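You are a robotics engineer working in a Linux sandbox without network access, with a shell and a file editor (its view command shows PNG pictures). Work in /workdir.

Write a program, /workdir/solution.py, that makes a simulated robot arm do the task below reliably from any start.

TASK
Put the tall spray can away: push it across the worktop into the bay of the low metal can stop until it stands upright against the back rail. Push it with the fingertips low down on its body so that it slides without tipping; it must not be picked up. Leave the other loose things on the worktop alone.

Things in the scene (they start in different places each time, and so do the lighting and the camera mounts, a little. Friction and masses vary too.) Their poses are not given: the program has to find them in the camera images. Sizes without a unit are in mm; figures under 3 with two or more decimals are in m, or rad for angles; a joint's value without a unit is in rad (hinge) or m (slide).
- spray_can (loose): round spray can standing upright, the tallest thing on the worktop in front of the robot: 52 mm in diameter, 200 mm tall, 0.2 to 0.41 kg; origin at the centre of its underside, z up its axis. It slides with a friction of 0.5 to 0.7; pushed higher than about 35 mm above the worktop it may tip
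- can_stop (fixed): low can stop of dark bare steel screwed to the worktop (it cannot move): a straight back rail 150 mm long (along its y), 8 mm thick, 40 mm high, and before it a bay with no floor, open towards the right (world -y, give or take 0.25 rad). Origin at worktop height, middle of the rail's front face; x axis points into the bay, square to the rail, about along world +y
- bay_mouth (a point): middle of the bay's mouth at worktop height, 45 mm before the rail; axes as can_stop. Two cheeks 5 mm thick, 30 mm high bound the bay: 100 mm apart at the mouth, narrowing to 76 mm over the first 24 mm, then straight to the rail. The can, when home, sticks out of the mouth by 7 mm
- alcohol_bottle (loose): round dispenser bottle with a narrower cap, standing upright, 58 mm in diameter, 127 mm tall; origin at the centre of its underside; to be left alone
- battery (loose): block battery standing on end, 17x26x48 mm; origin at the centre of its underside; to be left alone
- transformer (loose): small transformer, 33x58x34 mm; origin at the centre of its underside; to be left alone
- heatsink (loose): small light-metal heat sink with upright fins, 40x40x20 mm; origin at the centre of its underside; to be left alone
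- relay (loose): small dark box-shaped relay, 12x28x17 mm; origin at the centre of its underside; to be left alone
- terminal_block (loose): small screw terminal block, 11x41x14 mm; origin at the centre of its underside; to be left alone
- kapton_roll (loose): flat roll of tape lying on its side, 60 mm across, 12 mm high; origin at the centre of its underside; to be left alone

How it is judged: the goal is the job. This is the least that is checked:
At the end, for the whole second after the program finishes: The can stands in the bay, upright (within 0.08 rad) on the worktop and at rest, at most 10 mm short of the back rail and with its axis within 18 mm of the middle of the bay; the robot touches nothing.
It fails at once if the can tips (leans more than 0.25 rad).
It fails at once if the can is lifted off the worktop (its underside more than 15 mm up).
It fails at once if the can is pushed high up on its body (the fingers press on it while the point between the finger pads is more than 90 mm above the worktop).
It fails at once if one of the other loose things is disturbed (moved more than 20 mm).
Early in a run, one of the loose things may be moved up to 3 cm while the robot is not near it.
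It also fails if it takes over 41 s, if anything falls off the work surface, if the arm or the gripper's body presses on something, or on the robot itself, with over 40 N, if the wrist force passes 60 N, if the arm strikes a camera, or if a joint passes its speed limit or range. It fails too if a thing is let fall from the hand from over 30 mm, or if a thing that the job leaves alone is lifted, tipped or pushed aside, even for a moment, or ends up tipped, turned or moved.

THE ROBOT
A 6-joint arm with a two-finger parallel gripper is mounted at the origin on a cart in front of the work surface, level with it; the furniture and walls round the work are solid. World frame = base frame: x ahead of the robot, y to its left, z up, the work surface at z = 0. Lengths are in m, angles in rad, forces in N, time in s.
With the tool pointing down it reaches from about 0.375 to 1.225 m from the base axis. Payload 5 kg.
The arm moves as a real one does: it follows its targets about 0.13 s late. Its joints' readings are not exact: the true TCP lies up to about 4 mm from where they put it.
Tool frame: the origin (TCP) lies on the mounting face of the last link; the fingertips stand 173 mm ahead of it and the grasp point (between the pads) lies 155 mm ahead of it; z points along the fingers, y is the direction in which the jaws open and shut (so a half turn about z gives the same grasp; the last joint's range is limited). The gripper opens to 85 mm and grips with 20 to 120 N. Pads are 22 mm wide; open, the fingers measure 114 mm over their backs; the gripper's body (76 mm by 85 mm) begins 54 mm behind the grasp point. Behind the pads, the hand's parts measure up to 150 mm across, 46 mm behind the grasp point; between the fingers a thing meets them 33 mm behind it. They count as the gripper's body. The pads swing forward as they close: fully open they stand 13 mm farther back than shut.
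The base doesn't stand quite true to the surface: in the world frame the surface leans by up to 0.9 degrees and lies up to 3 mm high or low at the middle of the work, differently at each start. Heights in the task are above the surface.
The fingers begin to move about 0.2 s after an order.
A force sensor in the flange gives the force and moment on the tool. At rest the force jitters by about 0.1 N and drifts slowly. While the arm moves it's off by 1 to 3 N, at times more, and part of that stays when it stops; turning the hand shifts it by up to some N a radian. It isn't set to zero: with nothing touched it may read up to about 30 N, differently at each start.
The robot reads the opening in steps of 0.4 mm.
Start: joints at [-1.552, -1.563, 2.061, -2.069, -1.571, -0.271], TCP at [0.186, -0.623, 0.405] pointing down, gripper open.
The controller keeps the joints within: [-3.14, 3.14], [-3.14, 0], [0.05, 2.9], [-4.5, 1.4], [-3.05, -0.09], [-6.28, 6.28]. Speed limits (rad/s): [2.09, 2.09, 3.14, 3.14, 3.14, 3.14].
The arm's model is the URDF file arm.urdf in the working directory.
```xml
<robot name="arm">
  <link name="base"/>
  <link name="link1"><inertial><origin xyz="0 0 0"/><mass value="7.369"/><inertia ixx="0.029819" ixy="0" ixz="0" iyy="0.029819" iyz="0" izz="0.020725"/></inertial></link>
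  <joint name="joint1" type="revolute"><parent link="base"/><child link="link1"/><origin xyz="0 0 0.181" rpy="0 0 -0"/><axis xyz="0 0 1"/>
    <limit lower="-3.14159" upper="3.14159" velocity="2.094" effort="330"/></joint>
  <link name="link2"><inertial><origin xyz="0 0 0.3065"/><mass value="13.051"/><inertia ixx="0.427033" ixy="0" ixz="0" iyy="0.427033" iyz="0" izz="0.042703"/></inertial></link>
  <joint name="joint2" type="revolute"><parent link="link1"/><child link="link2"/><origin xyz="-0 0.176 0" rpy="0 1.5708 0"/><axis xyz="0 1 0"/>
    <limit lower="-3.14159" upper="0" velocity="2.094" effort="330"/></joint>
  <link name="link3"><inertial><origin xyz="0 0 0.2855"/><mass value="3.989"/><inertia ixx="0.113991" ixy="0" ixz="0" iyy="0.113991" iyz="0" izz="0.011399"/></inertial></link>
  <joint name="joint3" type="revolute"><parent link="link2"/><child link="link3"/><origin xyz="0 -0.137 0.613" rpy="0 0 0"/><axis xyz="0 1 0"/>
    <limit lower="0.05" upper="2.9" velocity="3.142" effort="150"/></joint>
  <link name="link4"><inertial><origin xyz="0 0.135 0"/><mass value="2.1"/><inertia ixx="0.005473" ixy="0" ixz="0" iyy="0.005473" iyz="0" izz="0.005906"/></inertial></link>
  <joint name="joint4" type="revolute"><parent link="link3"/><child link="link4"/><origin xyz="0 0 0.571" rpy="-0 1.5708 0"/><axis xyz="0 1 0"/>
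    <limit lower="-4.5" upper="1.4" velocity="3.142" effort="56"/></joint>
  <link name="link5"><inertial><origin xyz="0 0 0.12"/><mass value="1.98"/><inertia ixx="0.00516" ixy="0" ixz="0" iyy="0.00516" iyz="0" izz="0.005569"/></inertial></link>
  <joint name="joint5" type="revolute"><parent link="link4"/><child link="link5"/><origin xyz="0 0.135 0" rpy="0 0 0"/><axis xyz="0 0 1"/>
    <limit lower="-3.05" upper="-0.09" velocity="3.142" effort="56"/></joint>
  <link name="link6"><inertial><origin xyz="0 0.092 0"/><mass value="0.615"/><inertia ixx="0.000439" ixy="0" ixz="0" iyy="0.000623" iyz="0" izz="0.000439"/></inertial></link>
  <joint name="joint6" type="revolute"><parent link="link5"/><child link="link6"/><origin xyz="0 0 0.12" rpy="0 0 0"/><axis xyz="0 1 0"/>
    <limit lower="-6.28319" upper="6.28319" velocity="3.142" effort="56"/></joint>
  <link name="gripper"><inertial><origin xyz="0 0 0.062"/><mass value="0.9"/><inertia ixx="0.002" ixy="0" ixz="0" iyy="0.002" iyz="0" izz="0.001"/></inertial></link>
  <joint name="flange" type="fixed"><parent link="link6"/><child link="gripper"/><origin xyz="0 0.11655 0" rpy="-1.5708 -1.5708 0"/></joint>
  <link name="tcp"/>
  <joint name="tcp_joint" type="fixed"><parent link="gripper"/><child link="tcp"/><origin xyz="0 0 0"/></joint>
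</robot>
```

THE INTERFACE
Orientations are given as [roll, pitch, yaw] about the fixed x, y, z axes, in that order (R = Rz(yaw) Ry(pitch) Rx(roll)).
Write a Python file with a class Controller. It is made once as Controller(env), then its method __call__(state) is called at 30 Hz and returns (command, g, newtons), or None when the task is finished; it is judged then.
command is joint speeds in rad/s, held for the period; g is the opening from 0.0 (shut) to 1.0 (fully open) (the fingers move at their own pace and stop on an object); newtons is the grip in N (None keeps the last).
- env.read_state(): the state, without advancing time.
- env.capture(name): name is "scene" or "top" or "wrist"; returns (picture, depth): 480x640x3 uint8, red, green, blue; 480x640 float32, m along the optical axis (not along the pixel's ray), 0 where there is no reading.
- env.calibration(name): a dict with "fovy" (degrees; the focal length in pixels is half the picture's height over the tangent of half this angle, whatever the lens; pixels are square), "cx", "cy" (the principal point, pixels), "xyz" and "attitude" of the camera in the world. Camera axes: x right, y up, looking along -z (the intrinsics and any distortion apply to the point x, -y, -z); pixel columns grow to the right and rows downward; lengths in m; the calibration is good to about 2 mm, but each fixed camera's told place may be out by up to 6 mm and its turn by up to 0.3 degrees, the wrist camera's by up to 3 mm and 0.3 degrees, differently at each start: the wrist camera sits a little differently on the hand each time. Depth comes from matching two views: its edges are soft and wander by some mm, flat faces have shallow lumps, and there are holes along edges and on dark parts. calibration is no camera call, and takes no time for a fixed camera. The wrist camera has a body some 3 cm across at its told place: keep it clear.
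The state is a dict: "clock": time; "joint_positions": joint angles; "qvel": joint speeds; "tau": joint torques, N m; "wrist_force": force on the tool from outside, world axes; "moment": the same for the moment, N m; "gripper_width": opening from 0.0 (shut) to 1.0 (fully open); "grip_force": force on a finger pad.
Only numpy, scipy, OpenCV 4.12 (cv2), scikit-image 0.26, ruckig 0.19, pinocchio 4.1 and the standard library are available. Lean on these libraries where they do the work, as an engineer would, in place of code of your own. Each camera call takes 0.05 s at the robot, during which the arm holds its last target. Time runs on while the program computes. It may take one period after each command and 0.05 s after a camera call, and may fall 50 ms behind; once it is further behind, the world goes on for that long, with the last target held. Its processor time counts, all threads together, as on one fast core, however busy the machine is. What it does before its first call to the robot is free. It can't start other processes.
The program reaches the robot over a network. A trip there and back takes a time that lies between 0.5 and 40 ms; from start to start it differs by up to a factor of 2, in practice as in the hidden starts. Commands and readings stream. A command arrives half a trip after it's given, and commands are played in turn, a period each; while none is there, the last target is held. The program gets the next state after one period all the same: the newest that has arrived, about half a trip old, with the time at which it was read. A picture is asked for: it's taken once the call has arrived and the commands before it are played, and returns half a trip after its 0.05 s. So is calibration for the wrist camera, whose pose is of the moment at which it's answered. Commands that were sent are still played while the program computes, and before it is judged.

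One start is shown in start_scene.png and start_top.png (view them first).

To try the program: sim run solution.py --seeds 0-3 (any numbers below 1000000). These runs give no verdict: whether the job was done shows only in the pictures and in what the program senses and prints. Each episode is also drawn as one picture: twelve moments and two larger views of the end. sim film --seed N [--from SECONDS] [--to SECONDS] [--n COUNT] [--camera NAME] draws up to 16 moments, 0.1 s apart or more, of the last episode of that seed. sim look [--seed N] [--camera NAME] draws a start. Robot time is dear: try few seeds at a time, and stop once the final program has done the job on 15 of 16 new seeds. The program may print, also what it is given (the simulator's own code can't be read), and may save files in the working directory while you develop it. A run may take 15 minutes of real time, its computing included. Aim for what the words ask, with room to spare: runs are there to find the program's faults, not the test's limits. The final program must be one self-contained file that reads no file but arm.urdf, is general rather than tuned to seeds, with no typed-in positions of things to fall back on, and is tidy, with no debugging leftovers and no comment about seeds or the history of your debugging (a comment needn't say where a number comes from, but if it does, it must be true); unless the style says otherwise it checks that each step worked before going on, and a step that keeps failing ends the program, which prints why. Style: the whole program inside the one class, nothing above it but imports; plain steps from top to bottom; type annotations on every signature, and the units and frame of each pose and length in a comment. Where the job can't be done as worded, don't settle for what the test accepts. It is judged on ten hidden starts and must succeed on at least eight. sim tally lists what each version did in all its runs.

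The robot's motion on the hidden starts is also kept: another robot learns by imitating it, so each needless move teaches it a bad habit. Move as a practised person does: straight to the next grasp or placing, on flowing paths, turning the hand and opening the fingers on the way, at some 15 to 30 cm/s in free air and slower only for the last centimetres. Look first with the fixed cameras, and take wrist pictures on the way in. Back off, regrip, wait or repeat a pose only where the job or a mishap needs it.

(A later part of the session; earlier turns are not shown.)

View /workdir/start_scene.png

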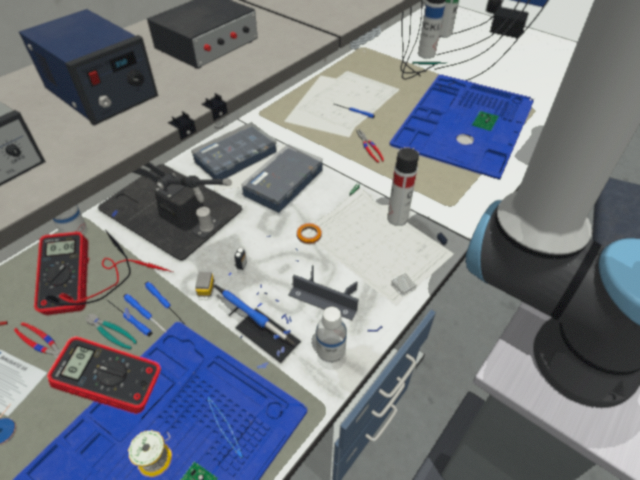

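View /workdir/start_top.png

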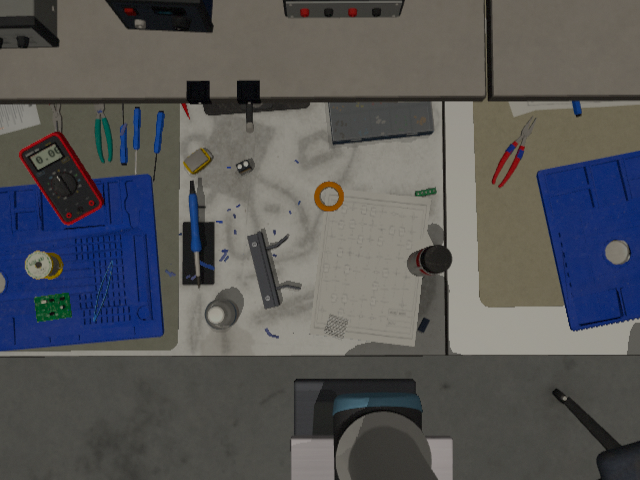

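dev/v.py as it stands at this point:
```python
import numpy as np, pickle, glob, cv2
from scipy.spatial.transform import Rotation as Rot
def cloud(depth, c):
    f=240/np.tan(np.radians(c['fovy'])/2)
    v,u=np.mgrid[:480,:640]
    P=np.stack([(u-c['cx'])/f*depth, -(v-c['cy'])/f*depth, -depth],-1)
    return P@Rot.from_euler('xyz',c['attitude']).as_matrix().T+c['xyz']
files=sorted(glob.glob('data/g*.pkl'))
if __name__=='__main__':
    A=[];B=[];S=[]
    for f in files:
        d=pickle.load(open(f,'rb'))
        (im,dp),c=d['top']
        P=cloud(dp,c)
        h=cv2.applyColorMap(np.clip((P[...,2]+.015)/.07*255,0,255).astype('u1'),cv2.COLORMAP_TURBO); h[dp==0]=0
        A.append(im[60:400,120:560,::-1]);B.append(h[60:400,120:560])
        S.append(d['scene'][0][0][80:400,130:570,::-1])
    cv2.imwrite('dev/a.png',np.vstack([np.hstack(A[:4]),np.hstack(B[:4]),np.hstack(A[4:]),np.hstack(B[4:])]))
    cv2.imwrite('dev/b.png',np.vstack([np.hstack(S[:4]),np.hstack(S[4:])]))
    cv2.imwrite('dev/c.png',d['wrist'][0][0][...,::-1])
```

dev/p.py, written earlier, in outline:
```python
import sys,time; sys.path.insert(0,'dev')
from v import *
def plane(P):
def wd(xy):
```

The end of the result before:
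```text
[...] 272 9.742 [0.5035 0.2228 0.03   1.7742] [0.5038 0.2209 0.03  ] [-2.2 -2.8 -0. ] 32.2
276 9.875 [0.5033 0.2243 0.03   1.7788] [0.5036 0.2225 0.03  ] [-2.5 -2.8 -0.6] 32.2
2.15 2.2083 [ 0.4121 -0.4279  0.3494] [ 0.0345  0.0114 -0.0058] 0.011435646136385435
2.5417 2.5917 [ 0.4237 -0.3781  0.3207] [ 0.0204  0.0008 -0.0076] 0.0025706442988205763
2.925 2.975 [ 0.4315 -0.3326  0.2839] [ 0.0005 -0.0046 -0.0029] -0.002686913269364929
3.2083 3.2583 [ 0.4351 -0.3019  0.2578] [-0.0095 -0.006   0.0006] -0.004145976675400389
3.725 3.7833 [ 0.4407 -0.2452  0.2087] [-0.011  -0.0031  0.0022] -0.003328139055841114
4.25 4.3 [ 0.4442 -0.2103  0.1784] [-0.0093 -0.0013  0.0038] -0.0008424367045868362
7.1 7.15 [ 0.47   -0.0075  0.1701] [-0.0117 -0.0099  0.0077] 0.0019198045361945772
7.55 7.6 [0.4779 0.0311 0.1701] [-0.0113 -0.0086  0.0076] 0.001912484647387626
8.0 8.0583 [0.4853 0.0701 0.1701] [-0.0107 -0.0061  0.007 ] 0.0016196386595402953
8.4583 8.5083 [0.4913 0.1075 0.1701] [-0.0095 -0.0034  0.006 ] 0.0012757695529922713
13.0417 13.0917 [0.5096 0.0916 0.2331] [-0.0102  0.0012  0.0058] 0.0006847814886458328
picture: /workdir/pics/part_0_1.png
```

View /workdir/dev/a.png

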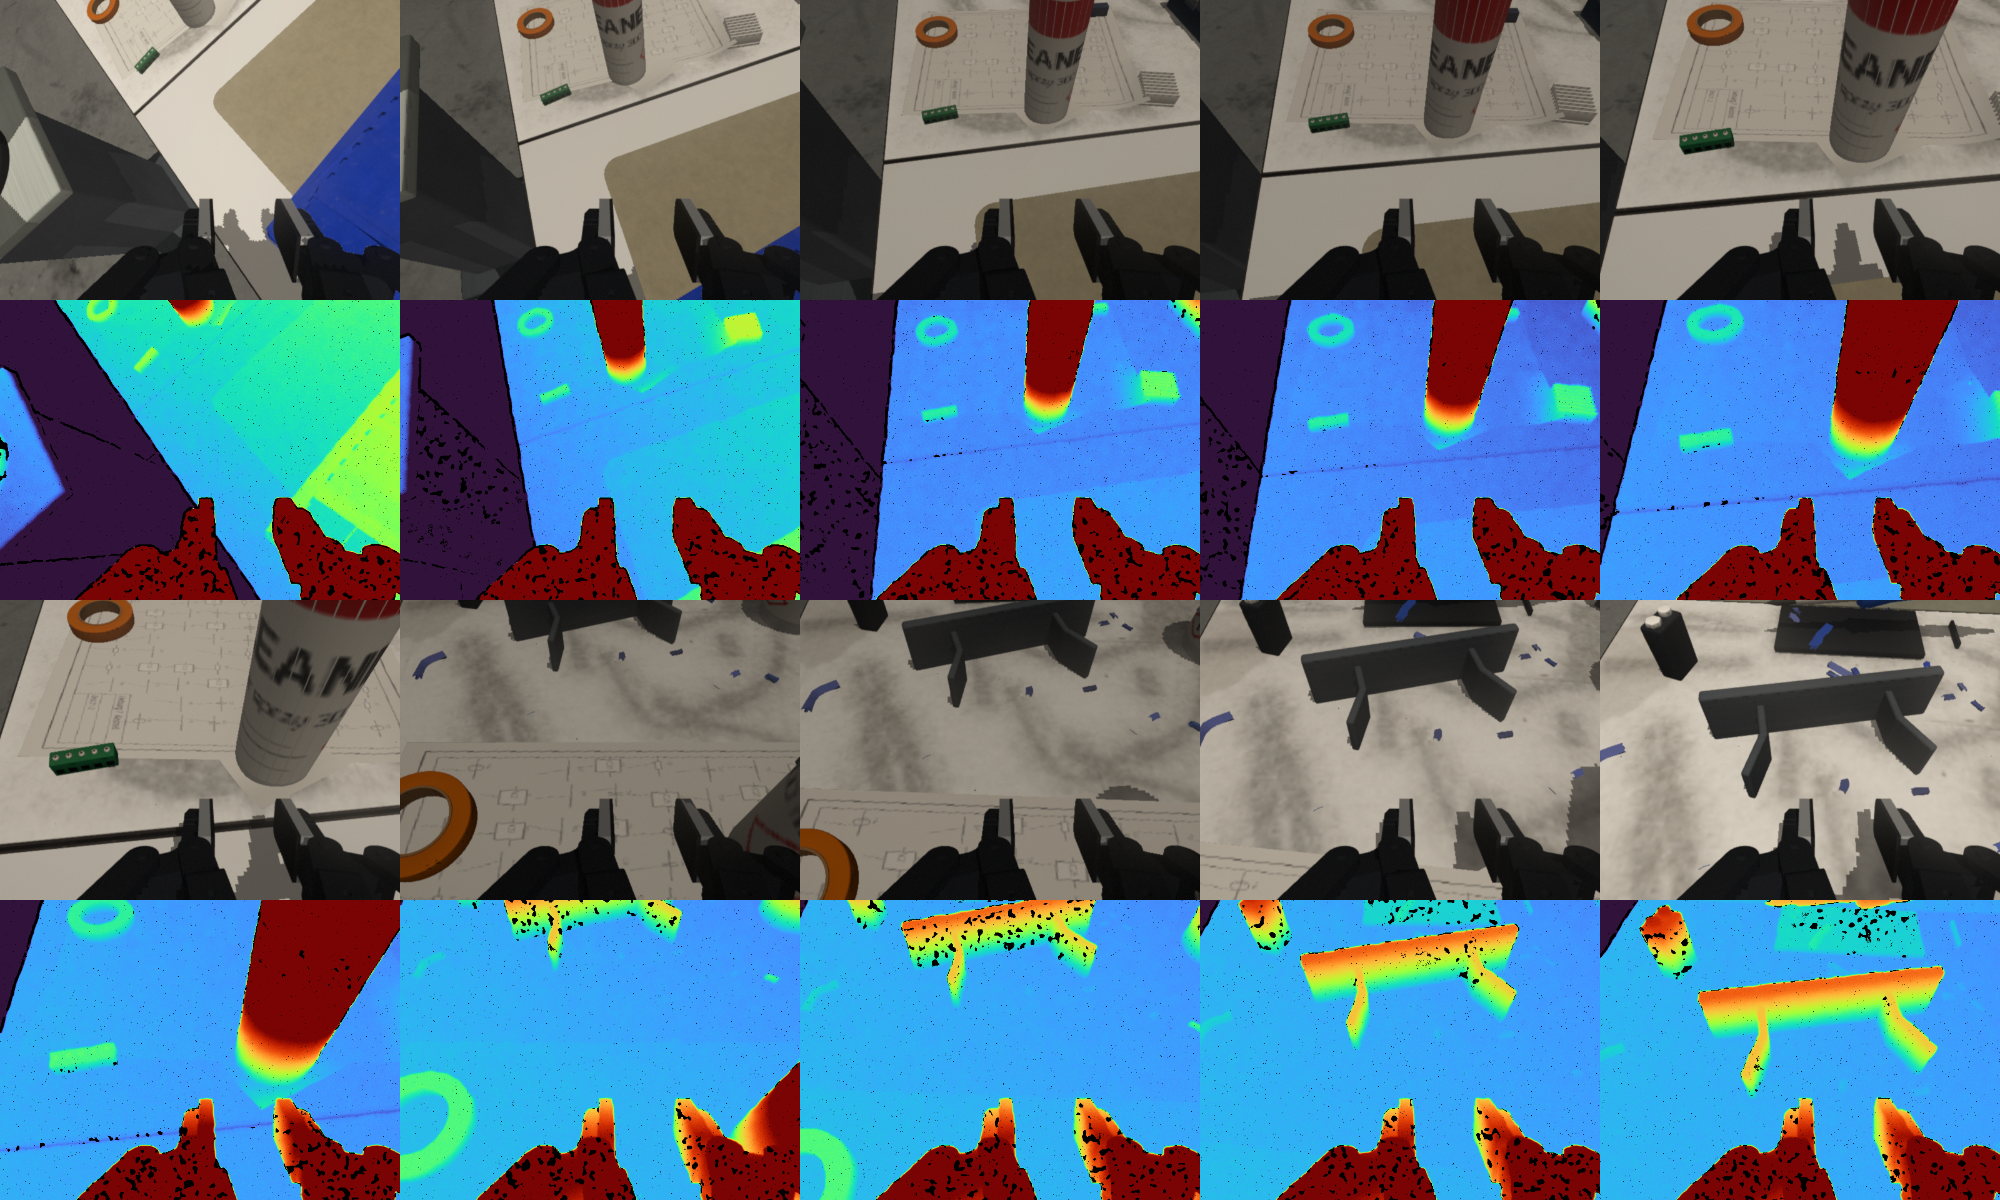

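```bash
cd /workdir; cat > dev/b.py <<'E'
import sys; sys.path.insert(0,'dev')
from v import *
import pinocchio as pin, p as per
from scipy.optimize import least_squares
np.set_printoptions(precision=4,suppress=True,linewidth=200)
m=pin.buildModelFromUrdf('arm.urdf'); D=m.createData(); fid=m.getFrameId('tcp')
def fk(q): pin.framesForwardKinematics(m,D,q); return D.oMf[fid].copy()
log,pics,cal,q0,top=pickle.load(open(sys.argv[1],'rb'))
M=fk(q0).actInv(pin.SE3(Rot.from_euler('xyz',cal['attitude']).as_matrix(),cal['xyz']))
ts=[l[0]['clock'] for l in log]; qs=np.array([l[0]['joint_positions'] for l in log])
for n,((im,dp),a,b,q) in enumerate(pics[:-1]):
  print('pic',n,a['clock'],b['clock'],[t for t in ts if abs(t-b['clock'])<.1])
  for dt in(-.05,-.025,0,.025):
    qq=b['joint_positions']+dt*b['qvel']
    T=fk(qq)*M; c=dict(cal,xyz=T.translation,attitude=Rot.from_matrix(T.rotation).as_euler('xyz'))
    P=cloud(dp,c); Q=P[:310][dp[:310]>0][::5]; co=per.plane(Q[(abs(Q[:,2])<.03)][::2]); Q[:,2]-=Q[:,:2]@co[:2]+co[2]
    if n<6:
        K=Q[(Q[:,2]>.025)&(Q[:,2]<.15)&(np.linalg.norm(Q[:,:2]-[.478,-.089],axis=1)<.07)]
        r=least_squares(lambda x:np.linalg.norm(K[:,:2]-x,axis=1)-.026,K[:,:2].mean(0)+[0,.02],loss='soft_l1',f_scale=.001)
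        print('  ',dt,r.x,len(K),np.median(abs(r.fun)).round(4),co@[.5,-.1,1])
    else:
        K=Q[(Q[:,2]>.012)&(Q[:,2]<.045)&(np.linalg.norm(Q[:,:2]-[.4935,.26],axis=1)<.09)]
        def f(x):
            l=(K[:,:2]-x[:2])@Rot.from_euler('z',x[2]).as_matrix()[:2,:2]
            return np.maximum(per.wd(l),K[:,2:]-per.WALLS[:,5]).min(1)
        r=least_squares(f,[.4935,.26,1.78],loss='soft_l1',f_scale=.001,x_scale=[1,1,20])
        print('  ',dt,r.x,len(K),np.median(abs(r.fun)).round(4),co@[.5,.2,1])
(im,dp),a,b,q=pics[-2]
T=fk(b['joint_positions']);c=dict(cal,xyz=M.translation,attitude=Rot.from_matrix(M.rotation).as_euler('xyz'))
P=cloud(dp,c)[dp>0]; P=P[(P[:,2]<.19)&(P[:,2]>.12)]
I=np.zeros((800,1600,3),'u1')
for x,y,z in P:
    cv2.circle(I,(int(400+y*6000),int((.2-z)*6000)),0,(255,255,255)); cv2.circle(I,(int(1200+x*6000),int((.2-z)*6000)),0,(255,255,255))
for y in(-.016,.016): cv2.circle(I,(int(400+y*6000),int((.2-.171)*6000)),4,(0,0,255))
cv2.circle(I,(int(1200+.011*6000),int((.2-.171)*6000)),4,(0,0,255))
cv2.imwrite('dev/b.png',I[:500])
E
python dev/b.py data/e_0.478.pkl
```

View /workdir/dev/b.png

```text
pic 0 2.15 2.2083 [2.1167, 2.15, 2.2417, 2.275]
   -0.05 [ 0.4758 -0.0939] 259 0.0005 0.0048866284558430634
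   -0.025 [ 0.4747 -0.0867] 259 0.0006 0.007594010663633281
   0 [ 0.4736 -0.0797] 259 0.0006 0.010203473263373522
   0.025 [ 0.4723 -0.0728] 260 0.0006 0.012685612328663817
pic 1 2.5417 2.5917 [2.5083, 2.5417, 2.625, 2.6583]
   -0.05 [ 0.4777 -0.0961] 1580 0.0005 0.0023267342448266663
   -0.025 [ 0.4779 -0.0912] 1579 0.0005 0.002438136011343745
   0 [ 0.478  -0.0863] 1579 0.0006 0.002497099962183201
   0.025 [ 0.4781 -0.0814] 1578 0.0007 0.002452574893693547
pic 2 2.925 2.975 [2.8917, 2.925, 3.0083, 3.0417]
   -0.05 [ 0.5023 -0.1068] 2861 0.0005 0.0009488617226060952
   -0.025 [ 0.5026 -0.1033] 2860 0.0005 -0.0007680629331284757
   0 [ 0.5029 -0.0998] 2859 0.0005 -0.0024916636019973073
   0.025 [ 0.5031 -0.0963] 2857 0.0005 -0.004219648372806802
pic 3 3.2083 3.2583 [3.175, 3.2083, 3.2917, 3.325, 3.3583]
   -0.05 [ 0.5027 -0.107 ] 3782 0.0004 0.0006780309362066708
   -0.025 [ 0.5029 -0.1041] 3782 0.0004 -0.0015724516712815276
   0 [ 0.5031 -0.1012] 3782 0.0004 -0.003798597943085817
   0.025 [ 0.5033 -0.0983] 3782 0.0004 -0.006023736805333165
pic 4 3.725 3.7833 [3.6917, 3.725, 3.8167, 3.85]
   -0.05 [ 0.5028 -0.1066] 6334 0.0003 0.0006036297906567897
   -0.025 [ 0.503  -0.1044] 6333 0.0004 -0.0012087764561359241
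   0 [ 0.5031 -0.1023] 6333 0.0004 -0.0030073164615996573
   0.025 [ 0.5032 -0.1001] 6333 0.0004 -0.004823366285608149
pic 5 4.25 4.3 [4.2167, 4.25, 4.3333, 4.3667]
   -0.05 [ 0.5029 -0.1066] 9669 0.0003 0.001298052073893365
   -0.025 [ 0.503  -0.1054] 9669 0.0003 0.00042360972909944415
   0 [ 0.5031 -0.1042] 9669 0.0003 -0.0004556331407421883
   0.025 [ 0.5032 -0.103 ] 9669 0.0003 -0.0013270491470383388
pic 6 7.1 7.15 [7.0667, 7.1, 7.1833, 7.2167, 7.25]
   -0.05 [0.494  0.2255 1.798 ] 1638 0.0006 -9.973728961765356e-05
   -0.025 [0.4935 0.2357 1.8023] 1657 0.0004 -8.38093095247884e-05
   0 [0.4964 0.233  1.7174] 1690 0.0012 -6.556379656808865e-05
   0.025 [0.4965 0.233  1.8147] 1690 0.0007 -4.503743521007495e-05
pic 7 7.55 7.6 [7.5167, 7.55, 7.6333, 7.6667]
   -0.05 [0.4942 0.226  1.7987] 3711 0.0006 0.0001250440187112352
   -0.025 [0.4971 0.2289 1.8039] 3735 0.0007 0.00013425113308766952
   0 [0.4938 0.2302 1.8045] 3784 0.0006 0.00014425584721853603
   0.025 [0.4931 0.2401 1.81  ] 3784 0.0004 0.0001550393425998886
pic 8 8.0 8.0583 [7.9667, 8.0, 8.0917, 8.125]
   -0.05 [0.4942 0.2341 1.8037] 4936 0.0004 0.00032394411225366605
   -0.025 [0.4939 0.2361 1.8074] 4969 0.0004 0.00032687500581439315
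   0 [0.4936 0.238  1.8111] 5006 0.0004 0.00036347628756480763
   0.025 [0.4927 0.2359 1.8846] 5007 0.0013 0.00035990624154695096
pic 9 8.4583 8.5083 [8.425, 8.4583, 8.5417, 8.575, 8.6083]
   -0.05 [0.498  0.2273 1.8075] 6102 0.0008 0.0005146068837128424
   -0.025 [0.4942 0.2284 1.8095] 6140 0.0008 0.0005229444580694869
   0 [0.4938 0.2383 1.8145] 6156 0.0004 0.0005449854648268112
   0.025 [0.4934 0.2403 1.8195] 6141 0.0004 0.0005530526087920724
pic 10 13.0417 13.0917 [13.0083, 13.0417]
   -0.05 [0.4951 0.2335 1.8085] 3562 0.0006 0.0002577143590346636
   -0.025 [0.4951 0.2335 1.8085] 3562 0.0006 0.000252484654043917
   0 [0.4951 0.2335 1.8085] 3562 0.0006 0.0002614082606517015
   0.025 [0.4951 0.2335 1.8085] 3562 0.0006 0.0002713311255925408
```

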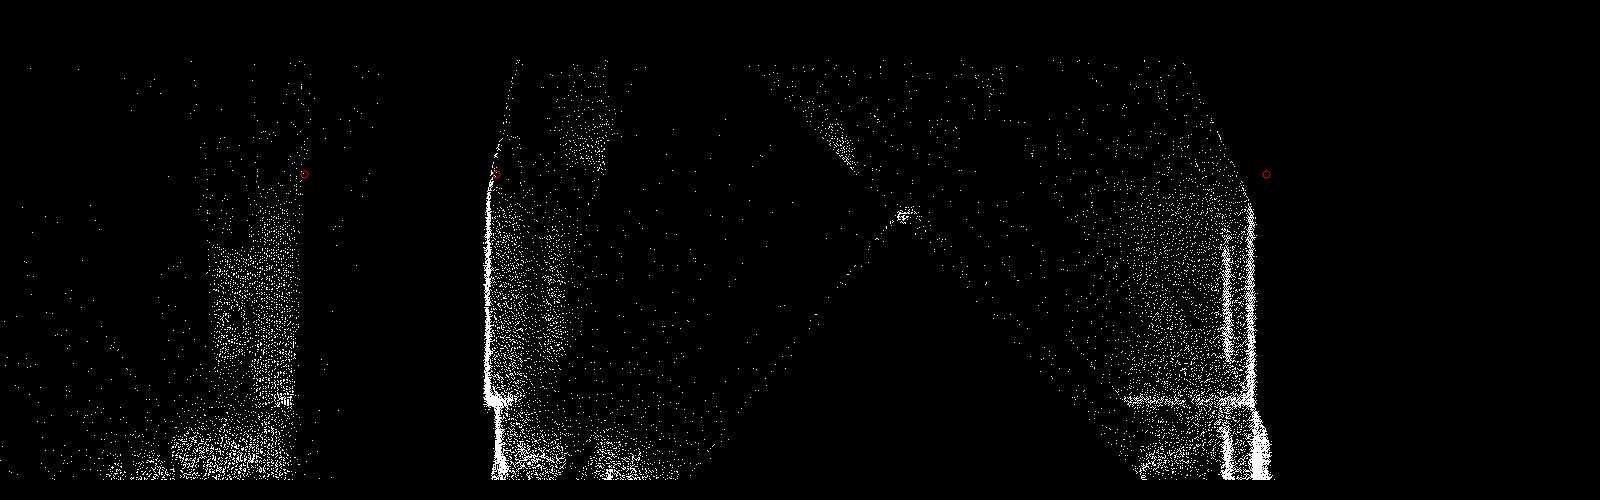

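```bash
cd /workdir; cat > dev/c.py <<'E'
import sys; sys.path.insert(0,'dev')
from v import *
import p as per
out=[]
for f in files:
    d=pickle.load(open(f,'rb')); (im,dp),c=d['top']
    P=cloud(dp,c); ok=(dp>0)&(P[...,0]>.3)&(P[...,0]<.8)&(abs(P[...,1])<.4)
    Q=P[ok]; co=per.plane(Q[abs(Q[:,2])<.03][::5]); Q[:,2]-=Q[:,:2]@co[:2]+co[2]
    ij=((Q[:,:2]-[.3,-.4])/.003).astype(int); k=ij[:,0]*267+ij[:,1]
    S=np.bincount(k,np.minimum(Q[:,2],.06),167*267).reshape(167,267);N=np.bincount(k,None,167*267).reshape(167,267).astype(float)
    H=cv2.GaussianBlur(S,(0,0),.8)/(cv2.GaussianBlur(N,(0,0),.8)+1e-6)
    h=cv2.applyColorMap(np.clip((H+.004)/.02*255,0,255).astype('u1'),cv2.COLORMAP_TURBO); h[(H>.006)&(H<.016)]=255
    out.append(cv2.resize(h[::-1,::-1][20:,20:210],None,fx=2.5,fy=2.5,interpolation=0))
cv2.imwrite('dev/a.png',np.vstack([np.hstack(out[:4]),np.hstack(out[4:])]))
E
python dev/c.py
```

View /workdir/dev/a.png

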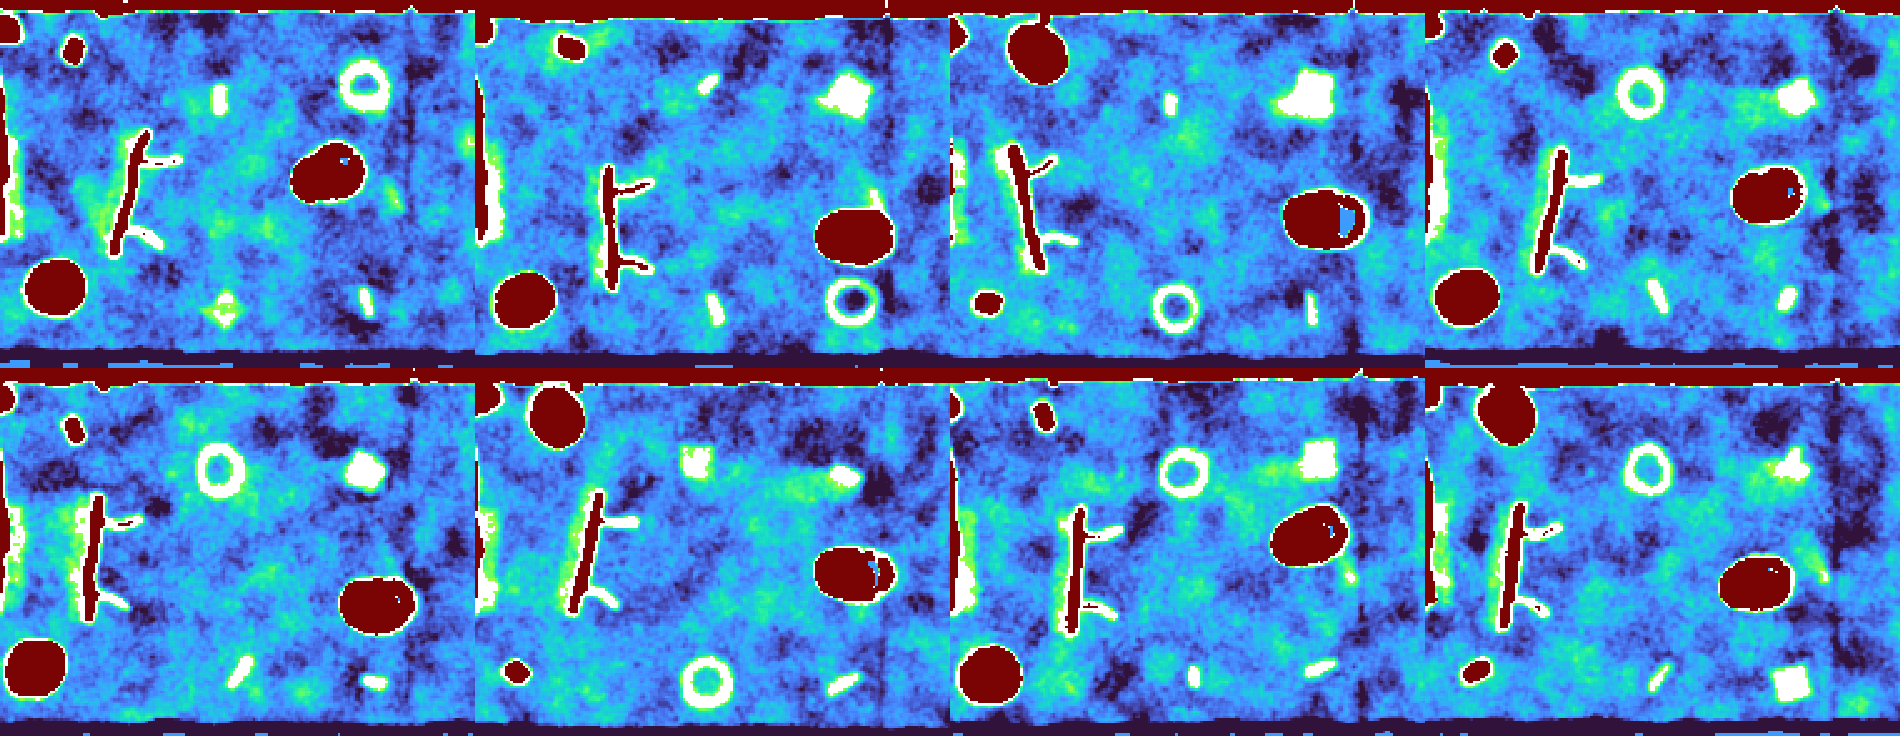

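```bash
cd /workdir; cat > solution.py <<'E'
from collections import deque
from collections.abc import Generator
from typing import Any

import cv2
import numpy as np
import pinocchio as pin
from scipy import ndimage
from scipy.interpolate import BPoly
from scipy.optimize import least_squares
from scipy.spatial.distance import cdist
from scipy.spatial.transform import Rotation


class Controller:
    """Slides the spray can into the bay, cradled between two slightly parted fingertips.

    Units are m, rad, s and N, and the frame is the world's unless a comment names another.
    A hand pose is [x, y, z, heading, tilt, spin]: the point between the fingertips' leading
    corners, the bearing of the push, the fingers' lean from straight down towards that
    bearing, and the turn about the fingers that is left before the camera is on top.
    A stop pose is [x, y, yaw] of the middle of the rail's front face.
    Surface points are [x, y, height above the worktop].
    """

    Command = tuple[np.ndarray, float, float]  # joint speeds (rad/s), opening (0 to 1), grip (N)
    Motion = Generator[Command, None, Any]

    PERIOD = 1 / 30  # s
    EXPOSURE = 0.05  # s that a camera call takes at the robot
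    ATTEMPTS = 3

    CAN_RADIUS = 0.026  # m
    CAN_HEIGHT = 0.200  # m
    # Rail, then the cheeks' straight and flared parts; m, stop frame:
    # centre line from (x, y) to (x, y), half thickness, height.
    WALLS = np.array([
        [0.004, -0.075, 0.004, 0.075, 0.004, 0.04],
        [0.0, 0.0405, -0.021, 0.0405, 0.0025, 0.03],
        [0.0, -0.0405, -0.021, -0.0405, 0.0025, 0.03],
        [-0.021, 0.0405, -0.044, 0.052, 0.0025, 0.03],
        [-0.021, -0.0405, -0.044, -0.052, 0.0025, 0.03],
    ])

    MAP_CORNER = np.array([0.3, -0.45])  # m, world x, y: the map spans the worktop before the robot
    MAP_SHAPE = (167, 300)  # cells along world x, y
    CELL = 0.003  # m

    GAP = 0.032  # m between the pads, so that the can rests on both fingertips
    FULL_GAP = 0.085  # m
    GRIP = 60.0  # N
    TIP = np.array([0.011, 0.0, 0.171])  # m, tool frame: between the pads' leading corners
    SEAT = float(np.sqrt(CAN_RADIUS**2 - (GAP / 2) ** 2))  # m from TIP to the cradled can's axis
    TILT = np.radians(50)  # rad; keeps the hand and its camera clear of the tall can
    PUSH_HEIGHT = 0.026  # m, TIP above the worktop
    RUN_UP = 0.016  # m, level run of the fingertips before they touch the can
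    CLEARANCE = 0.050  # m wanted between the can's track and the other things
    BAY_LOOK = 0.085  # m before home at which the wrist camera measures the bay

    TOUCH_SPEED = 0.04  # m/s, meeting the can
    PUSH_SPEED = 0.11  # m/s
    CREEP_SPEED = 0.007  # m/s, meeting the rail
    PUSH_ACCELERATION = 0.22  # m/s^2, too gentle to rock the can
    RAIL_FORCE = 4.0  # N rise that means the can has met the rail
    BUMP_FORCE = 12.0  # N rise that means something is in the way

    def __init__(self, env: Any) -> None:
        self.env = env
        self.model = pin.buildModelFromUrdf("arm.urdf")
        self.data = self.model.createData()
        self.tcp = self.model.getFrameId("tcp")
        self.state = env.read_state()
        self.joints = np.array(self.state["joint_positions"])  # rad, as last commanded
        self.pose = np.zeros(6)  # hand pose as last commanded
        self.velocity = np.zeros(6)  # its rate, per s
        self.forces: deque[np.ndarray] = deque(maxlen=24)  # N, world axes, latest readings
        self.surface = np.zeros(3)  # worktop z (m) = surface @ [x, y, 1]
        self.top_lens = env.calibration("top")
        self.wrist_lens = env.calibration("wrist")
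        # The wrist camera's pose in the tool frame.
        self.mount = self.tool_pose(self.joints).actInv(self.camera_pose(self.wrist_lens))
        self.steps = self.job()

    def __call__(self, state: dict[str, Any]) -> Command | None:
        self.state = state
        self.forces.append(np.array(state["wrist_force"]))
        try:
            return next(self.steps, None)
        except RuntimeError as reason:
            print(f"Stopped: {reason}.")
            return None

    # ---------------------------------------------------------------- the job

    def job(self) -> Motion:
        # 1. Find the can and the stop from above.
        points = self.top_view()
        can = self.find_can(points)  # m, world x, y
        stop = self.find_stop(points)

        # 2. Swing in behind the can, turning the hand and setting the fingers on the way.
        yield from self.swing_in(can, self.push_heading(can, stop))
        can, _ = self.fit_can(self.wrist_view()[0], can)

        for _ in range(self.ATTEMPTS):
            # 3. Come down to pushing height, and check that the can is square before the fingers.
            yield from self.come_down(can, self.push_heading(can, stop))
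            points, seat = self.wrist_view()
            can, _ = self.fit_can(points, can)
            ahead, aside = (can - seat) @ self.turn(self.pose[3])  # m, along and across the push

            # 4. Push it home, past the other things as they lie now.
            if abs(aside) < 0.007 and ahead > 0.0:
                stop = yield from self.push(can, stop)
                can = self.seat(self.pose)
            else:
                print("The can is not square before the fingers.")

            # 5. Draw back, and check where the can stands.
            yield from self.draw_back()
            points, _ = self.wrist_view()
            can, lean = self.fit_can(points, can)
            if lean > 0.06:
                raise RuntimeError(f"the can leans by {lean:.2f} rad")
            if np.linalg.norm(can - self.home(stop)) < self.BAY_LOOK:
                stop = self.fit_stop(points, stop, can)
            short, aside = (self.home(stop) - can) @ self.turn(stop[2])  # m, stop frame
            print(f"The can is {short * 1000:.1f} mm short of the rail"
                  f" and {abs(aside) * 1000:.1f} mm off the middle of the bay.")
            if short < 0.004 and abs(aside) < 0.014:
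                print("The can is put away.")
                return
        raise RuntimeError(f"the can is not home after {self.ATTEMPTS} attempts")

    def swing_in(self, can: np.ndarray, heading: float) -> Motion:
        """From the start to a viewpoint behind the can (m, world x, y), arriving on the move."""
        tool = self.tool_pose(self.joints)
        spin = heading - np.arctan2(tool.rotation[1, 0], tool.rotation[0, 0])  # rad
        self.pose = np.r_[tool.act(self.TIP), heading, 0.0, spin]
        forward = self.turn(heading)[:, 0]
        goal = self.hand_pose(can - 0.11 * forward, 0.095, heading)  # 0.11 m back, 0.095 m up
        duration = np.linalg.norm(goal[:3] - self.pose[:3]) / 0.19  # s, at a mean speed in m/s
        yield from self.glide(goal, np.r_[0.13 * forward, -0.11, 0, 0, 0], duration)

    def come_down(self, can: np.ndarray, heading: float) -> Motion:
        """To the start of the run-up behind the can (m, world x, y), arriving level."""
        forward = self.turn(heading)[:, 0]
        goal = self.hand_pose(can - self.RUN_UP * forward, self.PUSH_HEIGHT, heading)
        duration = 0.45 + np.linalg.norm(goal[:3] - self.pose[:3]) / 0.18  # s
        duration = max(duration, 2.5 * abs(heading - self.pose[3]))
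        yield from self.glide(goal, np.r_[self.TOUCH_SPEED * forward, 0, 0, 0, 0], duration)
        if abs(self.state["gripper_width"] * self.FULL_GAP - self.GAP) > 0.004:
            raise RuntimeError("the fingers did not take their opening")

    def push(self, can: np.ndarray, stop: np.ndarray) -> Motion:
        """Slides the can (m, world x, y) to the rail. Returns the stop pose as last seen."""
        others = self.find_others(self.top_view(refit=False), stop)
        track = np.vstack([self.seat(self.pose), self.clear_track(can, stop, others)])
        if np.linalg.norm(can - self.home(stop)) > self.BAY_LOOK + 0.02:
            if (yield from self.slide(track, self.BAY_LOOK, self.RUN_UP + 0.004)):
                print("The push was blocked on the way to the bay.")
                return stop

            # With can and bay in one picture, the errors of camera and arm cancel.
            points, seat = self.wrist_view()
            can, _ = self.fit_can(points, seat)
            if np.linalg.norm(can - seat) > 0.009:
                print("The can has slipped from the fingertips.")
                return stop
            stop = self.fit_stop(points, stop, can)
            bearing = np.arctan2(self.velocity[1], self.velocity[0])  # rad
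            track = self.track(self.seat(self.pose), bearing, stop - np.r_[can - seat, 0.0])
            felt = yield from self.slide(track, -0.008, 0.0)
        else:
            felt = yield from self.slide(track, -0.008, self.RUN_UP + 0.004, margin=0.008)
        if not felt:
            print("The rail was not felt.")
        return stop

    def draw_back(self) -> Motion:
        """Backs off the can at once, then rises clear of it and comes to rest."""
        forward = self.turn(self.pose[3])[:, 0]
        self.velocity = np.r_[-0.03 * forward, 0, 0, 0, 0]
        goal = self.pose + np.r_[-0.07 * forward, 0.04, 0, 0, 0]  # 0.07 m back, 0.04 m up
        yield from self.glide(goal, np.zeros(6), 0.9, guarded=False)

    # ---------------------------------------------------------------- planning

    def home(self, stop: np.ndarray) -> np.ndarray:
        """The can's axis when it stands against the middle of the rail (m, world x, y)."""
        return stop[:2] - self.CAN_RADIUS * self.turn(stop[2])[:, 0]

    def push_heading(self, can: np.ndarray, stop: np.ndarray) -> float:
        """Bearing (rad) from the can (m, world x, y) on which a gentle curve leads into the bay."""
        ahead, aside = (self.home(stop) - can) @ self.turn(stop[2])  # m, stop frame
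        return stop[2] + np.arctan2(aside, max(0.72 * ahead, 0.04))

    def track(self, start: np.ndarray, bearing: float, stop: np.ndarray) -> np.ndarray:
        """A curve (m, world x, y) that leaves start on bearing (rad) and meets the rail square."""
        axes = self.turn(stop[2])
        ahead, aside = (self.home(stop) - start) @ axes  # m, stop frame
        # From inside the mouth there is no room, and no need, to reach the very middle.
        end = start + axes @ [ahead, aside * np.clip(ahead / 0.05, 0.0, 1.0)]
        handle = 0.28 * np.linalg.norm(end - start)  # m
        corners = [start, start + handle * self.turn(bearing)[:, 0], end - handle * axes[:, 0], end]
        return BPoly(np.array(corners)[:, None], [0, 1])(np.linspace(0, 1, 60))

    def clear_track(self, can: np.ndarray, stop: np.ndarray, others: np.ndarray) -> np.ndarray:
        """The most direct track that keeps clear of the other things (all m, world x, y)."""
        tracks = [self.track(can, self.pose[3] + swerve, stop)
                  for swerve in (0.0, 0.1, -0.1, 0.2, -0.2, 0.3, -0.3, 0.4, -0.4)]  # rad
        rooms = [cdist(track, others).min(initial=self.CLEARANCE) for track in tracks]  # m
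        if max(rooms) < self.CAN_RADIUS:
            raise RuntimeError("something lies in the can's way")
        return next(track for track, room in zip(tracks, rooms) if room > max(rooms) - 0.002)

    # ---------------------------------------------------------------- moving

    def glide(self, goal: np.ndarray, velocity: np.ndarray, duration: float,
              guarded: bool = True) -> Motion:
        """A smooth free move to a hand pose, passed with the given rate after duration (s)."""
        count = round(duration / self.PERIOD)
        ends = [[self.pose, self.velocity, np.zeros(6)], [goal, velocity, np.zeros(6)]]
        curve = BPoly.from_derivatives([0, count * self.PERIOD], ends)
        for pose in curve(np.arange(1, count + 1) * self.PERIOD):
            if guarded and np.linalg.norm(self.force_change()) > self.BUMP_FORCE:
                raise RuntimeError("the hand met something on its way to the can")
            yield self.command(pose)

    def slide(self, track: np.ndarray, until: float, run_up: float, margin: float = 0.003) -> Motion:
        """Leads the seat along track (m, world x, y) until that many m are left (< 0: past its end).

        Slow for the first run_up m, creeping for the last margin m. Returns whether it met resistance.
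        """
        beyond = (track[-1] - track[-2]) / np.linalg.norm(track[-1] - track[-2])
        track = np.vstack([track, track[-1] + 0.05 * beyond])
        lengths = np.r_[0.0, np.cumsum(np.linalg.norm(np.diff(track, axis=0), axis=1))]  # m

        def point(distance: float) -> np.ndarray:
            return np.array([np.interp(distance, lengths, axis) for axis in track.T])

        done, speed = 0.0, np.linalg.norm(self.velocity[:2])  # m, m/s
        while (left := lengths[-2] - done) > until:
            heading, change = self.pose[3], self.force_change()
            resistance = -change[:2] @ self.turn(heading)[:, 0]  # N
            if (np.linalg.norm(change) > self.BUMP_FORCE
                    or (left < margin + 0.004 and resistance > self.RAIL_FORCE)):
                return True
            braking = np.sqrt(self.CREEP_SPEED**2 + 1.5 * self.PUSH_ACCELERATION * max(left - margin, 0))
            limit = self.TOUCH_SPEED if done < run_up else self.PUSH_SPEED
            speed = min(speed + self.PUSH_ACCELERATION * self.PERIOD, limit, braking)
            step = speed * self.PERIOD  # m
            done += step

            # The hand eases round to face along the track, and follows the worktop's height.
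            dx, dy = point(done + 0.035) - point(done)
            turn_rate = (np.arctan2(dy, dx) - heading) * speed / 0.03  # rad/s
            heading += (0.75 * self.velocity[3] + 0.25 * turn_rate) * self.PERIOD
            pose = self.hand_pose(point(done), self.PUSH_HEIGHT, heading)
            pose[2] = self.pose[2] + np.clip(pose[2] - self.pose[2], -0.06 * step, 0.06 * step)
            yield self.command(pose)
        return False

    def command(self, pose: np.ndarray) -> Command:
        """The joint speeds that bring the arm's target to a hand pose in one period."""
        rotation = Rotation.from_euler("ZYZ", [pose[3], -pose[4], -pose[5]]).as_matrix() * [1, -1, -1]
        goal = pin.SE3(rotation, pose[:3] - rotation @ self.TIP)  # the tool frame in the world
        joints = self.joints.copy()
        for _ in range(3):
            error = pin.log(self.tool_pose(joints).actInv(goal)).vector
            jacobian = pin.computeFrameJacobian(self.model, self.data, joints, self.tcp)
            joints += np.linalg.solve(jacobian, error)
        speeds = (joints - self.joints) / self.PERIOD
        if (np.any(np.abs(speeds) > 0.9 * self.model.velocityLimit)
                or np.any(joints < self.model.lowerPositionLimit)
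                or np.any(joints > self.model.upperPositionLimit)):
            raise RuntimeError("the move is beyond the arm's limits")
        self.velocity = (pose - self.pose) / self.PERIOD
        self.pose, self.joints = pose, joints
        return speeds, self.GAP / self.FULL_GAP, self.GRIP

    def force_change(self) -> np.ndarray:
        """The wrist force over its recent level (N, world axes), which drops the sensor's offset."""
        return self.forces[-1] - np.median(self.forces, axis=0)

    # ---------------------------------------------------------------- seeing from above

    def top_view(self, refit: bool = True) -> np.ndarray:
        """Surface points within the map; refit also takes the worktop's plane from this picture."""
        depth = self.env.capture("top")[1]
        points = self.cloud(depth, self.top_lens, self.camera_pose(self.top_lens), 1)
        cells = (points[:, :2] - self.MAP_CORNER) / self.CELL
        points = points[np.all((cells >= 0) & (cells < self.MAP_SHAPE), axis=1)]
        if len(points) < 10000:
            raise RuntimeError("the top camera does not see the worktop")
        sample = points[::10]
        basis = np.c_[sample[:, :2], np.ones(len(sample))]
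        plane = np.zeros(3)
        for band in (0.025, 0.012, 0.006, 0.004, 0.003):  # m
            flat = np.abs(sample[:, 2] - basis @ plane) < band
            plane = np.linalg.lstsq(basis[flat], sample[flat, 2], rcond=None)[0]
        if refit:
            self.surface = plane
        points[:, 2] -= points[:, :2] @ plane[:2] + plane[2]
        return points

    def cell_sums(self, points: np.ndarray, values: np.ndarray, blur: float) -> np.ndarray:
        """A map of values summed at their surface points, blurred by that many cells."""
        cells = ((points[:, :2] - self.MAP_CORNER) / self.CELL).astype(int)
        index = np.ravel_multi_index(tuple(cells.T), self.MAP_SHAPE)
        sums = np.bincount(index, values, np.prod(self.MAP_SHAPE)).reshape(self.MAP_SHAPE)
        return cv2.GaussianBlur(sums.astype(np.float32), (0, 0), blur)

    def height_map(self, points: np.ndarray) -> np.ndarray:
        """Mean height (m above the worktop) of the surface points in each cell."""
        counts = self.cell_sums(points, np.ones(len(points)), 0.8)
        return self.cell_sums(points, points[:, 2], 0.8) / (counts + 1e-6)

    def cell_place(self, cells: Any) -> np.ndarray:
        """The middle of map cells (m, world x, y)."""
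        return self.MAP_CORNER + (np.asarray(cells) + 0.5) * self.CELL

    def find_can(self, points: np.ndarray) -> np.ndarray:
        """The can's axis (m, world x, y): the densest patch of points at the height of its cap."""
        caps = points[np.abs(points[:, 2] - self.CAN_HEIGHT) < 0.018]
        density = self.cell_sums(caps, np.ones(len(caps)), 5.0)
        peak = self.cell_place(np.unravel_index(density.argmax(), self.MAP_SHAPE))
        cap = caps[np.linalg.norm(caps[:, :2] - peak, axis=1) < self.CAN_RADIUS + 0.01]
        if len(cap) < 100:
            raise RuntimeError("the can is not to be seen from above")
        return cap[:, :2].mean(axis=0)

    def find_stop(self, points: np.ndarray) -> np.ndarray:
        """The stop pose at which its whole shape, and its cheeks alone, match the height map best."""
        heights = np.clip(self.height_map(points), -0.005, 0.05)
        reach = np.array([30, 24])  # cells from the template's middle to its edge
        grid = np.mgrid[-reach[0]:reach[0] + 1, -reach[1]:reach[1] + 1].transpose(1, 2, 0) * self.CELL
        best, stop = 0.0, np.zeros(3)
        for yaw in np.pi / 2 + np.linspace(-0.33, 0.33, 23):
            local = grid @ self.turn(yaw)  # m, stop frame
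            inside = self.line_distances(local, self.WALLS[:, :4]) < self.WALLS[:, 4] + 0.001
            shape = (inside * self.WALLS[:, 5]).max(axis=-1).astype(np.float32)
            shape = cv2.GaussianBlur(shape, (0, 0), 1.3)
            whole = cv2.matchTemplate(heights, shape, cv2.TM_CCOEFF_NORMED)
            cut = reach[1] - 6  # columns that lie before the rail
            cheeks = cv2.matchTemplate(heights, shape[:, :cut], cv2.TM_CCOEFF_NORMED)
            score = (whole + cheeks[:, :whole.shape[1]]) / 2
            if score.max() > best:
                best = score.max()
                stop = np.r_[self.cell_place(np.unravel_index(score.argmax(), score.shape) + reach), yaw]
        if best < 0.55:
            raise RuntimeError("the can stop is not to be seen from above")
        return stop

    def find_others(self, points: np.ndarray, stop: np.ndarray) -> np.ndarray:
        """Places (m, world x, y) taken by things other than the can, the arm and the stop."""
        heights = self.height_map(points)
        labels, count = ndimage.label(heights > 0.006)
        sizes = np.bincount(labels.ravel(), minlength=count + 1)
        wanted = sizes >= 12  # cells; smaller patches are lumps in the depth
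        wanted[0] = False
        wanted[labels[heights > 0.15]] = False  # the can and the arm are the tall ones
        places = self.cell_place(np.argwhere(wanted[labels]))
        local = (places - stop[:2]) @ self.turn(stop[2])  # m, stop frame
        return places[(local[:, 0] < -0.075) | (np.abs(local[:, 1]) > 0.1)]

    # ---------------------------------------------------------------- seeing from the wrist

    def wrist_view(self) -> tuple[np.ndarray, np.ndarray]:
        """Surface points without the hand, and the seat (m, world x, y) when they were seen.

        Also corrects the worktop's height to what the hand sees.
        """
        before = self.env.read_state()
        depth = self.env.capture("wrist")[1]
        after = self.env.read_state()
        share = 1 - self.EXPOSURE / max(after["clock"] - before["clock"], self.EXPOSURE)
        tool = self.tool_pose((1 - share) * before["joint_positions"] + share * after["joint_positions"])
        self.eye = (tool * self.mount).translation[:2]  # m, world x, y of the camera

        # Depth smears across edges: drop the pixels at which it steps.
        filled = cv2.medianBlur(depth, 3)
        steps = cv2.morphologyEx(filled, cv2.MORPH_GRADIENT, np.ones((3, 3), np.uint8))
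        depth = np.where(steps < 0.02 * filled, filled, 0)
        points = self.cloud(depth, self.wrist_lens, self.mount, 3)  # m, tool frame
        hand = (points[:, 2] < self.TIP[2] + 0.006) & (points[:, 0] < self.TIP[0] + 0.014)
        points = points[~hand] @ tool.rotation.T + tool.translation

        points[:, 2] -= points[:, :2] @ self.surface[:2] + self.surface[2]
        tip = tool.act(self.TIP)
        floor = (np.abs(points[:, 2]) < 0.025) & (np.linalg.norm(points[:, :2] - tip[:2], axis=1) < 0.15)
        if floor.sum() < 300:
            raise RuntimeError("the wrist camera does not see the worktop")
        level = np.median(points[floor, 2])  # m
        self.surface[2] += level
        points[:, 2] -= level
        forward = tool.rotation[:2, 2] / np.linalg.norm(tool.rotation[:2, 2])
        return points, tip[:2] + self.SEAT * forward

    def fit_can(self, points: np.ndarray, guess: np.ndarray) -> tuple[np.ndarray, float]:
        """The can's axis at pushing height (m, world x, y) near guess, and its lean (rad)."""
        near = np.linalg.norm(points[:, :2] - guess, axis=1) < 0.08
        body = points[near & (points[:, 2] > 0.046) & (points[:, 2] < 0.15)]
        if len(body) < 100:
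            raise RuntimeError("the wrist camera does not see the can standing")
        body = body[::len(body) // 500 + 1]

        def misfit(axis: np.ndarray) -> np.ndarray:
            centres = axis[:2] + (body[:, 2:] - self.PUSH_HEIGHT) * axis[2:]
            return np.linalg.norm(body[:, :2] - centres, axis=1) - self.CAN_RADIUS

        face = np.median(body[:, :2], axis=0)
        start = face + 0.8 * self.CAN_RADIUS * (face - self.eye) / np.linalg.norm(face - self.eye)
        fit = least_squares(misfit, np.r_[start, 0, 0], loss="cauchy", f_scale=0.002,
                            x_scale=[1, 1, 20, 20], max_nfev=25)
        if np.median(np.abs(fit.fun)) > 0.002:
            raise RuntimeError("what the wrist camera sees is not the standing can")
        return fit.x[:2], float(np.linalg.norm(fit.x[2:] + self.surface[:2]))

    def fit_stop(self, points: np.ndarray, guess: np.ndarray, can: np.ndarray) -> np.ndarray:
        """The stop pose near guess, from the wall faces seen past the can (m, world x, y)."""
        # Each wall shows the face that is turned towards the camera; m, stop frame.
        eye = (self.eye - guess[:2]) @ self.turn(guess[2])
        along = self.WALLS[:, 2:4] - self.WALLS[:, :2]
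        normals = along[:, ::-1] * [1, -1] / np.linalg.norm(along, axis=1, keepdims=True)
        sides = np.sign(np.sum(normals * (eye - self.WALLS[:, :2]), axis=1, keepdims=True))
        faces = self.WALLS[:, :4] + np.tile(sides * normals * self.WALLS[:, 4:5], 2)

        def distances(places: np.ndarray, stop: np.ndarray) -> np.ndarray:
            return self.line_distances((places - stop[:2]) @ self.turn(stop[2]), faces)

        walls = points[(points[:, 2] > 0.007) & (points[:, 2] < 0.026), :2]
        walls = walls[np.linalg.norm(walls - can, axis=1) > self.CAN_RADIUS + 0.007]
        walls = walls[distances(walls, guess).min(axis=1) < 0.025]
        walls = walls[::len(walls) // 400 + 1]

        def misfit(stop: np.ndarray) -> np.ndarray:
            return np.r_[distances(walls, stop).min(axis=1), 0.05 * (stop[2] - guess[2])]

        stop = guess
        for loss in ("soft_l1", "cauchy"):
            stop = least_squares(misfit, stop, loss=loss, f_scale=0.002, x_scale=[1, 1, 20],
                                 max_nfev=15).x
        hits = distances(walls, stop) < 0.002
        if hits[:, 0].sum() < 15 or hits[:, 1:].sum() < 15 or hits.any(axis=1).mean() < 0.5:
            raise RuntimeError("the wrist camera does not make out the bay")
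        return stop

    # ---------------------------------------------------------------- geometry

    def hand_pose(self, seat: np.ndarray, height: float, heading: float) -> np.ndarray:
        """The hand pose with its seat at (m, world x, y) and TIP that many m above the worktop."""
        tip = seat - self.SEAT * self.turn(heading)[:, 0]
        return np.r_[tip, self.surface @ np.r_[tip, 1.0] + height, heading, self.TILT, 0.0]

    def seat(self, pose: np.ndarray) -> np.ndarray:
        """Where a cradled can's axis is at a hand pose (m, world x, y)."""
        return pose[:2] + self.SEAT * self.turn(pose[3])[:, 0]

    def tool_pose(self, joints: np.ndarray) -> pin.SE3:
        """The tool frame in the world (m) at joint angles (rad)."""
        pin.framesForwardKinematics(self.model, self.data, joints)
        return self.data.oMf[self.tcp].copy()

    @staticmethod
    def camera_pose(lens: dict[str, Any]) -> pin.SE3:
        """The camera frame in the world (m) that a calibration tells."""
        return pin.SE3(Rotation.from_euler("xyz", lens["attitude"]).as_matrix(), np.array(lens["xyz"]))

    @staticmethod
    def cloud(depth: np.ndarray, lens: dict[str, Any], camera: pin.SE3, stride: int) -> np.ndarray:
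        """Every stride-th pixel with a depth, as points (m) in the frame that camera is given in."""
        focal = depth.shape[0] / 2 / np.tan(np.radians(lens["fovy"]) / 2)  # pixels
        rows, columns = np.multiply(np.nonzero(depth[::stride, ::stride]), stride)
        ranges = depth[rows, columns]
        local = np.array([(columns - lens["cx"]) / focal * ranges, (lens["cy"] - rows) / focal * ranges,
                          -ranges])
        return (camera.rotation @ local).T + camera.translation

    @staticmethod
    def line_distances(places: np.ndarray, lines: np.ndarray) -> np.ndarray:
        """Distances (m) from places [x, y] to each line segment [x, y, x, y] in the same frame."""
        along = lines[:, 2:] - lines[:, :2]
        offsets = places[..., None, :] - lines[:, :2]
        shares = np.clip((offsets * along).sum(axis=-1) / (along * along).sum(axis=-1), 0, 1)
        return np.linalg.norm(offsets - shares[..., None] * along, axis=-1)

    @staticmethod
    def turn(angle: float) -> np.ndarray:
        """The plane's rotation by angle (rad); its first column is the bearing's unit vector."""
        return np.array([[np.cos(angle), -np.sin(angle)], [np.sin(angle), np.cos(angle)]])
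E
cat > dev/off.py <<'E'
import sys,time; sys.path[:0]=['dev','.']
from v import *
import solution
np.set_printoptions(precision=4,suppress=True,linewidth=200)
class Env:
    def __init__(s,d): s.d=d; s.n='top'
    def read_state(s): return s.d['state']
    def calibration(s,n): return s.d[n][1]
    def capture(s,n): return s.d[s.n][0]
for f in files:
    d=pickle.load(open(f,'rb')); e=Env(d); c=solution.Controller(e)
    for e.n in('top','top2'):
        t=time.process_time(); P=c.top_view(); t1=time.process_time(); can=c.find_can(P); st=c.find_stop(P); t2=time.process_time(); o=c.find_others(P,st); c.pose[3]=c.push_heading(can,st); tr=c.clear_track(can,st,o); t3=time.process_time()
        from scipy.spatial.distance import cdist
        print(can,st,c.pose[3].round(2),cdist(tr,o).min().round(3),np.array([t1-t,t2-t1,t3-t2]))
E
OMP_NUM_THREADS=1 OPENBLAS_NUM_THREADS=1 python dev/off.py
```

```text
[ 0.5269 -0.0375] [0.5115 0.1815 1.3008] 1.81 0.098 [0.0356 0.0576 0.0123]
[ 0.5227 -0.038 ] [0.5115 0.1815 1.3008] 1.79 0.101 [0.0137 0.0565 0.0118]
[ 0.4562 -0.0948] [0.4695 0.1755 1.6008] 1.48 0.053 [0.027  0.0574 0.0115]
[ 0.4549 -0.0957] [0.4695 0.1725 1.6008] 1.47 0.054 [0.0137 0.0574 0.0114]
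[ 0.478  -0.0888] [0.4935 0.2445 1.7808] 1.4 0.093 [0.0132 0.0521 0.0111]
[ 0.4775 -0.0882] [0.4935 0.2445 1.7508] 1.41 0.095 [0.0169 0.0557 0.0114]
[ 0.5017 -0.0557] [0.4875 0.1875 1.3308] 1.78 0.075 [0.0163 0.0557 0.0118]
[ 0.5035 -0.0553] [0.4875 0.1875 1.3308] 1.79 0.079 [0.0117 0.0554 0.0117]
[ 0.4559 -0.0936] [0.5115 0.2265 1.4508] 1.37 0.086 [0.0148 0.0546 0.0122]
[ 0.4542 -0.0933] [0.5145 0.2265 1.4508] 1.35 0.084 [0.02   0.0561 0.0115]
[ 0.4928 -0.0935] [0.5175 0.2025 1.3608] 1.55 0.103 [0.0132 0.0567 0.0111]
[ 0.4968 -0.0928] [0.5205 0.2025 1.3008] 1.59 0.106 [0.0118 0.055  0.0116]
[ 0.5321 -0.0756] [0.4995 0.1875 1.4808] 1.8 0.079 [0.0144 0.0554 0.0112]
[ 0.5327 -0.0746] [0.4995 0.1875 1.4808] 1.81 0.07 [0.0186 0.0549 0.0119]
[ 0.4792 -0.039 ] [0.5025 0.2325 1.4508] 1.5 0.102 [0.0147 0.0547 0.011 ]
[ 0.4808 -0.0384] [0.5025 0.2325 1.4508] 1.51 0.098 [0.0114 0.0545 0.0105]
```

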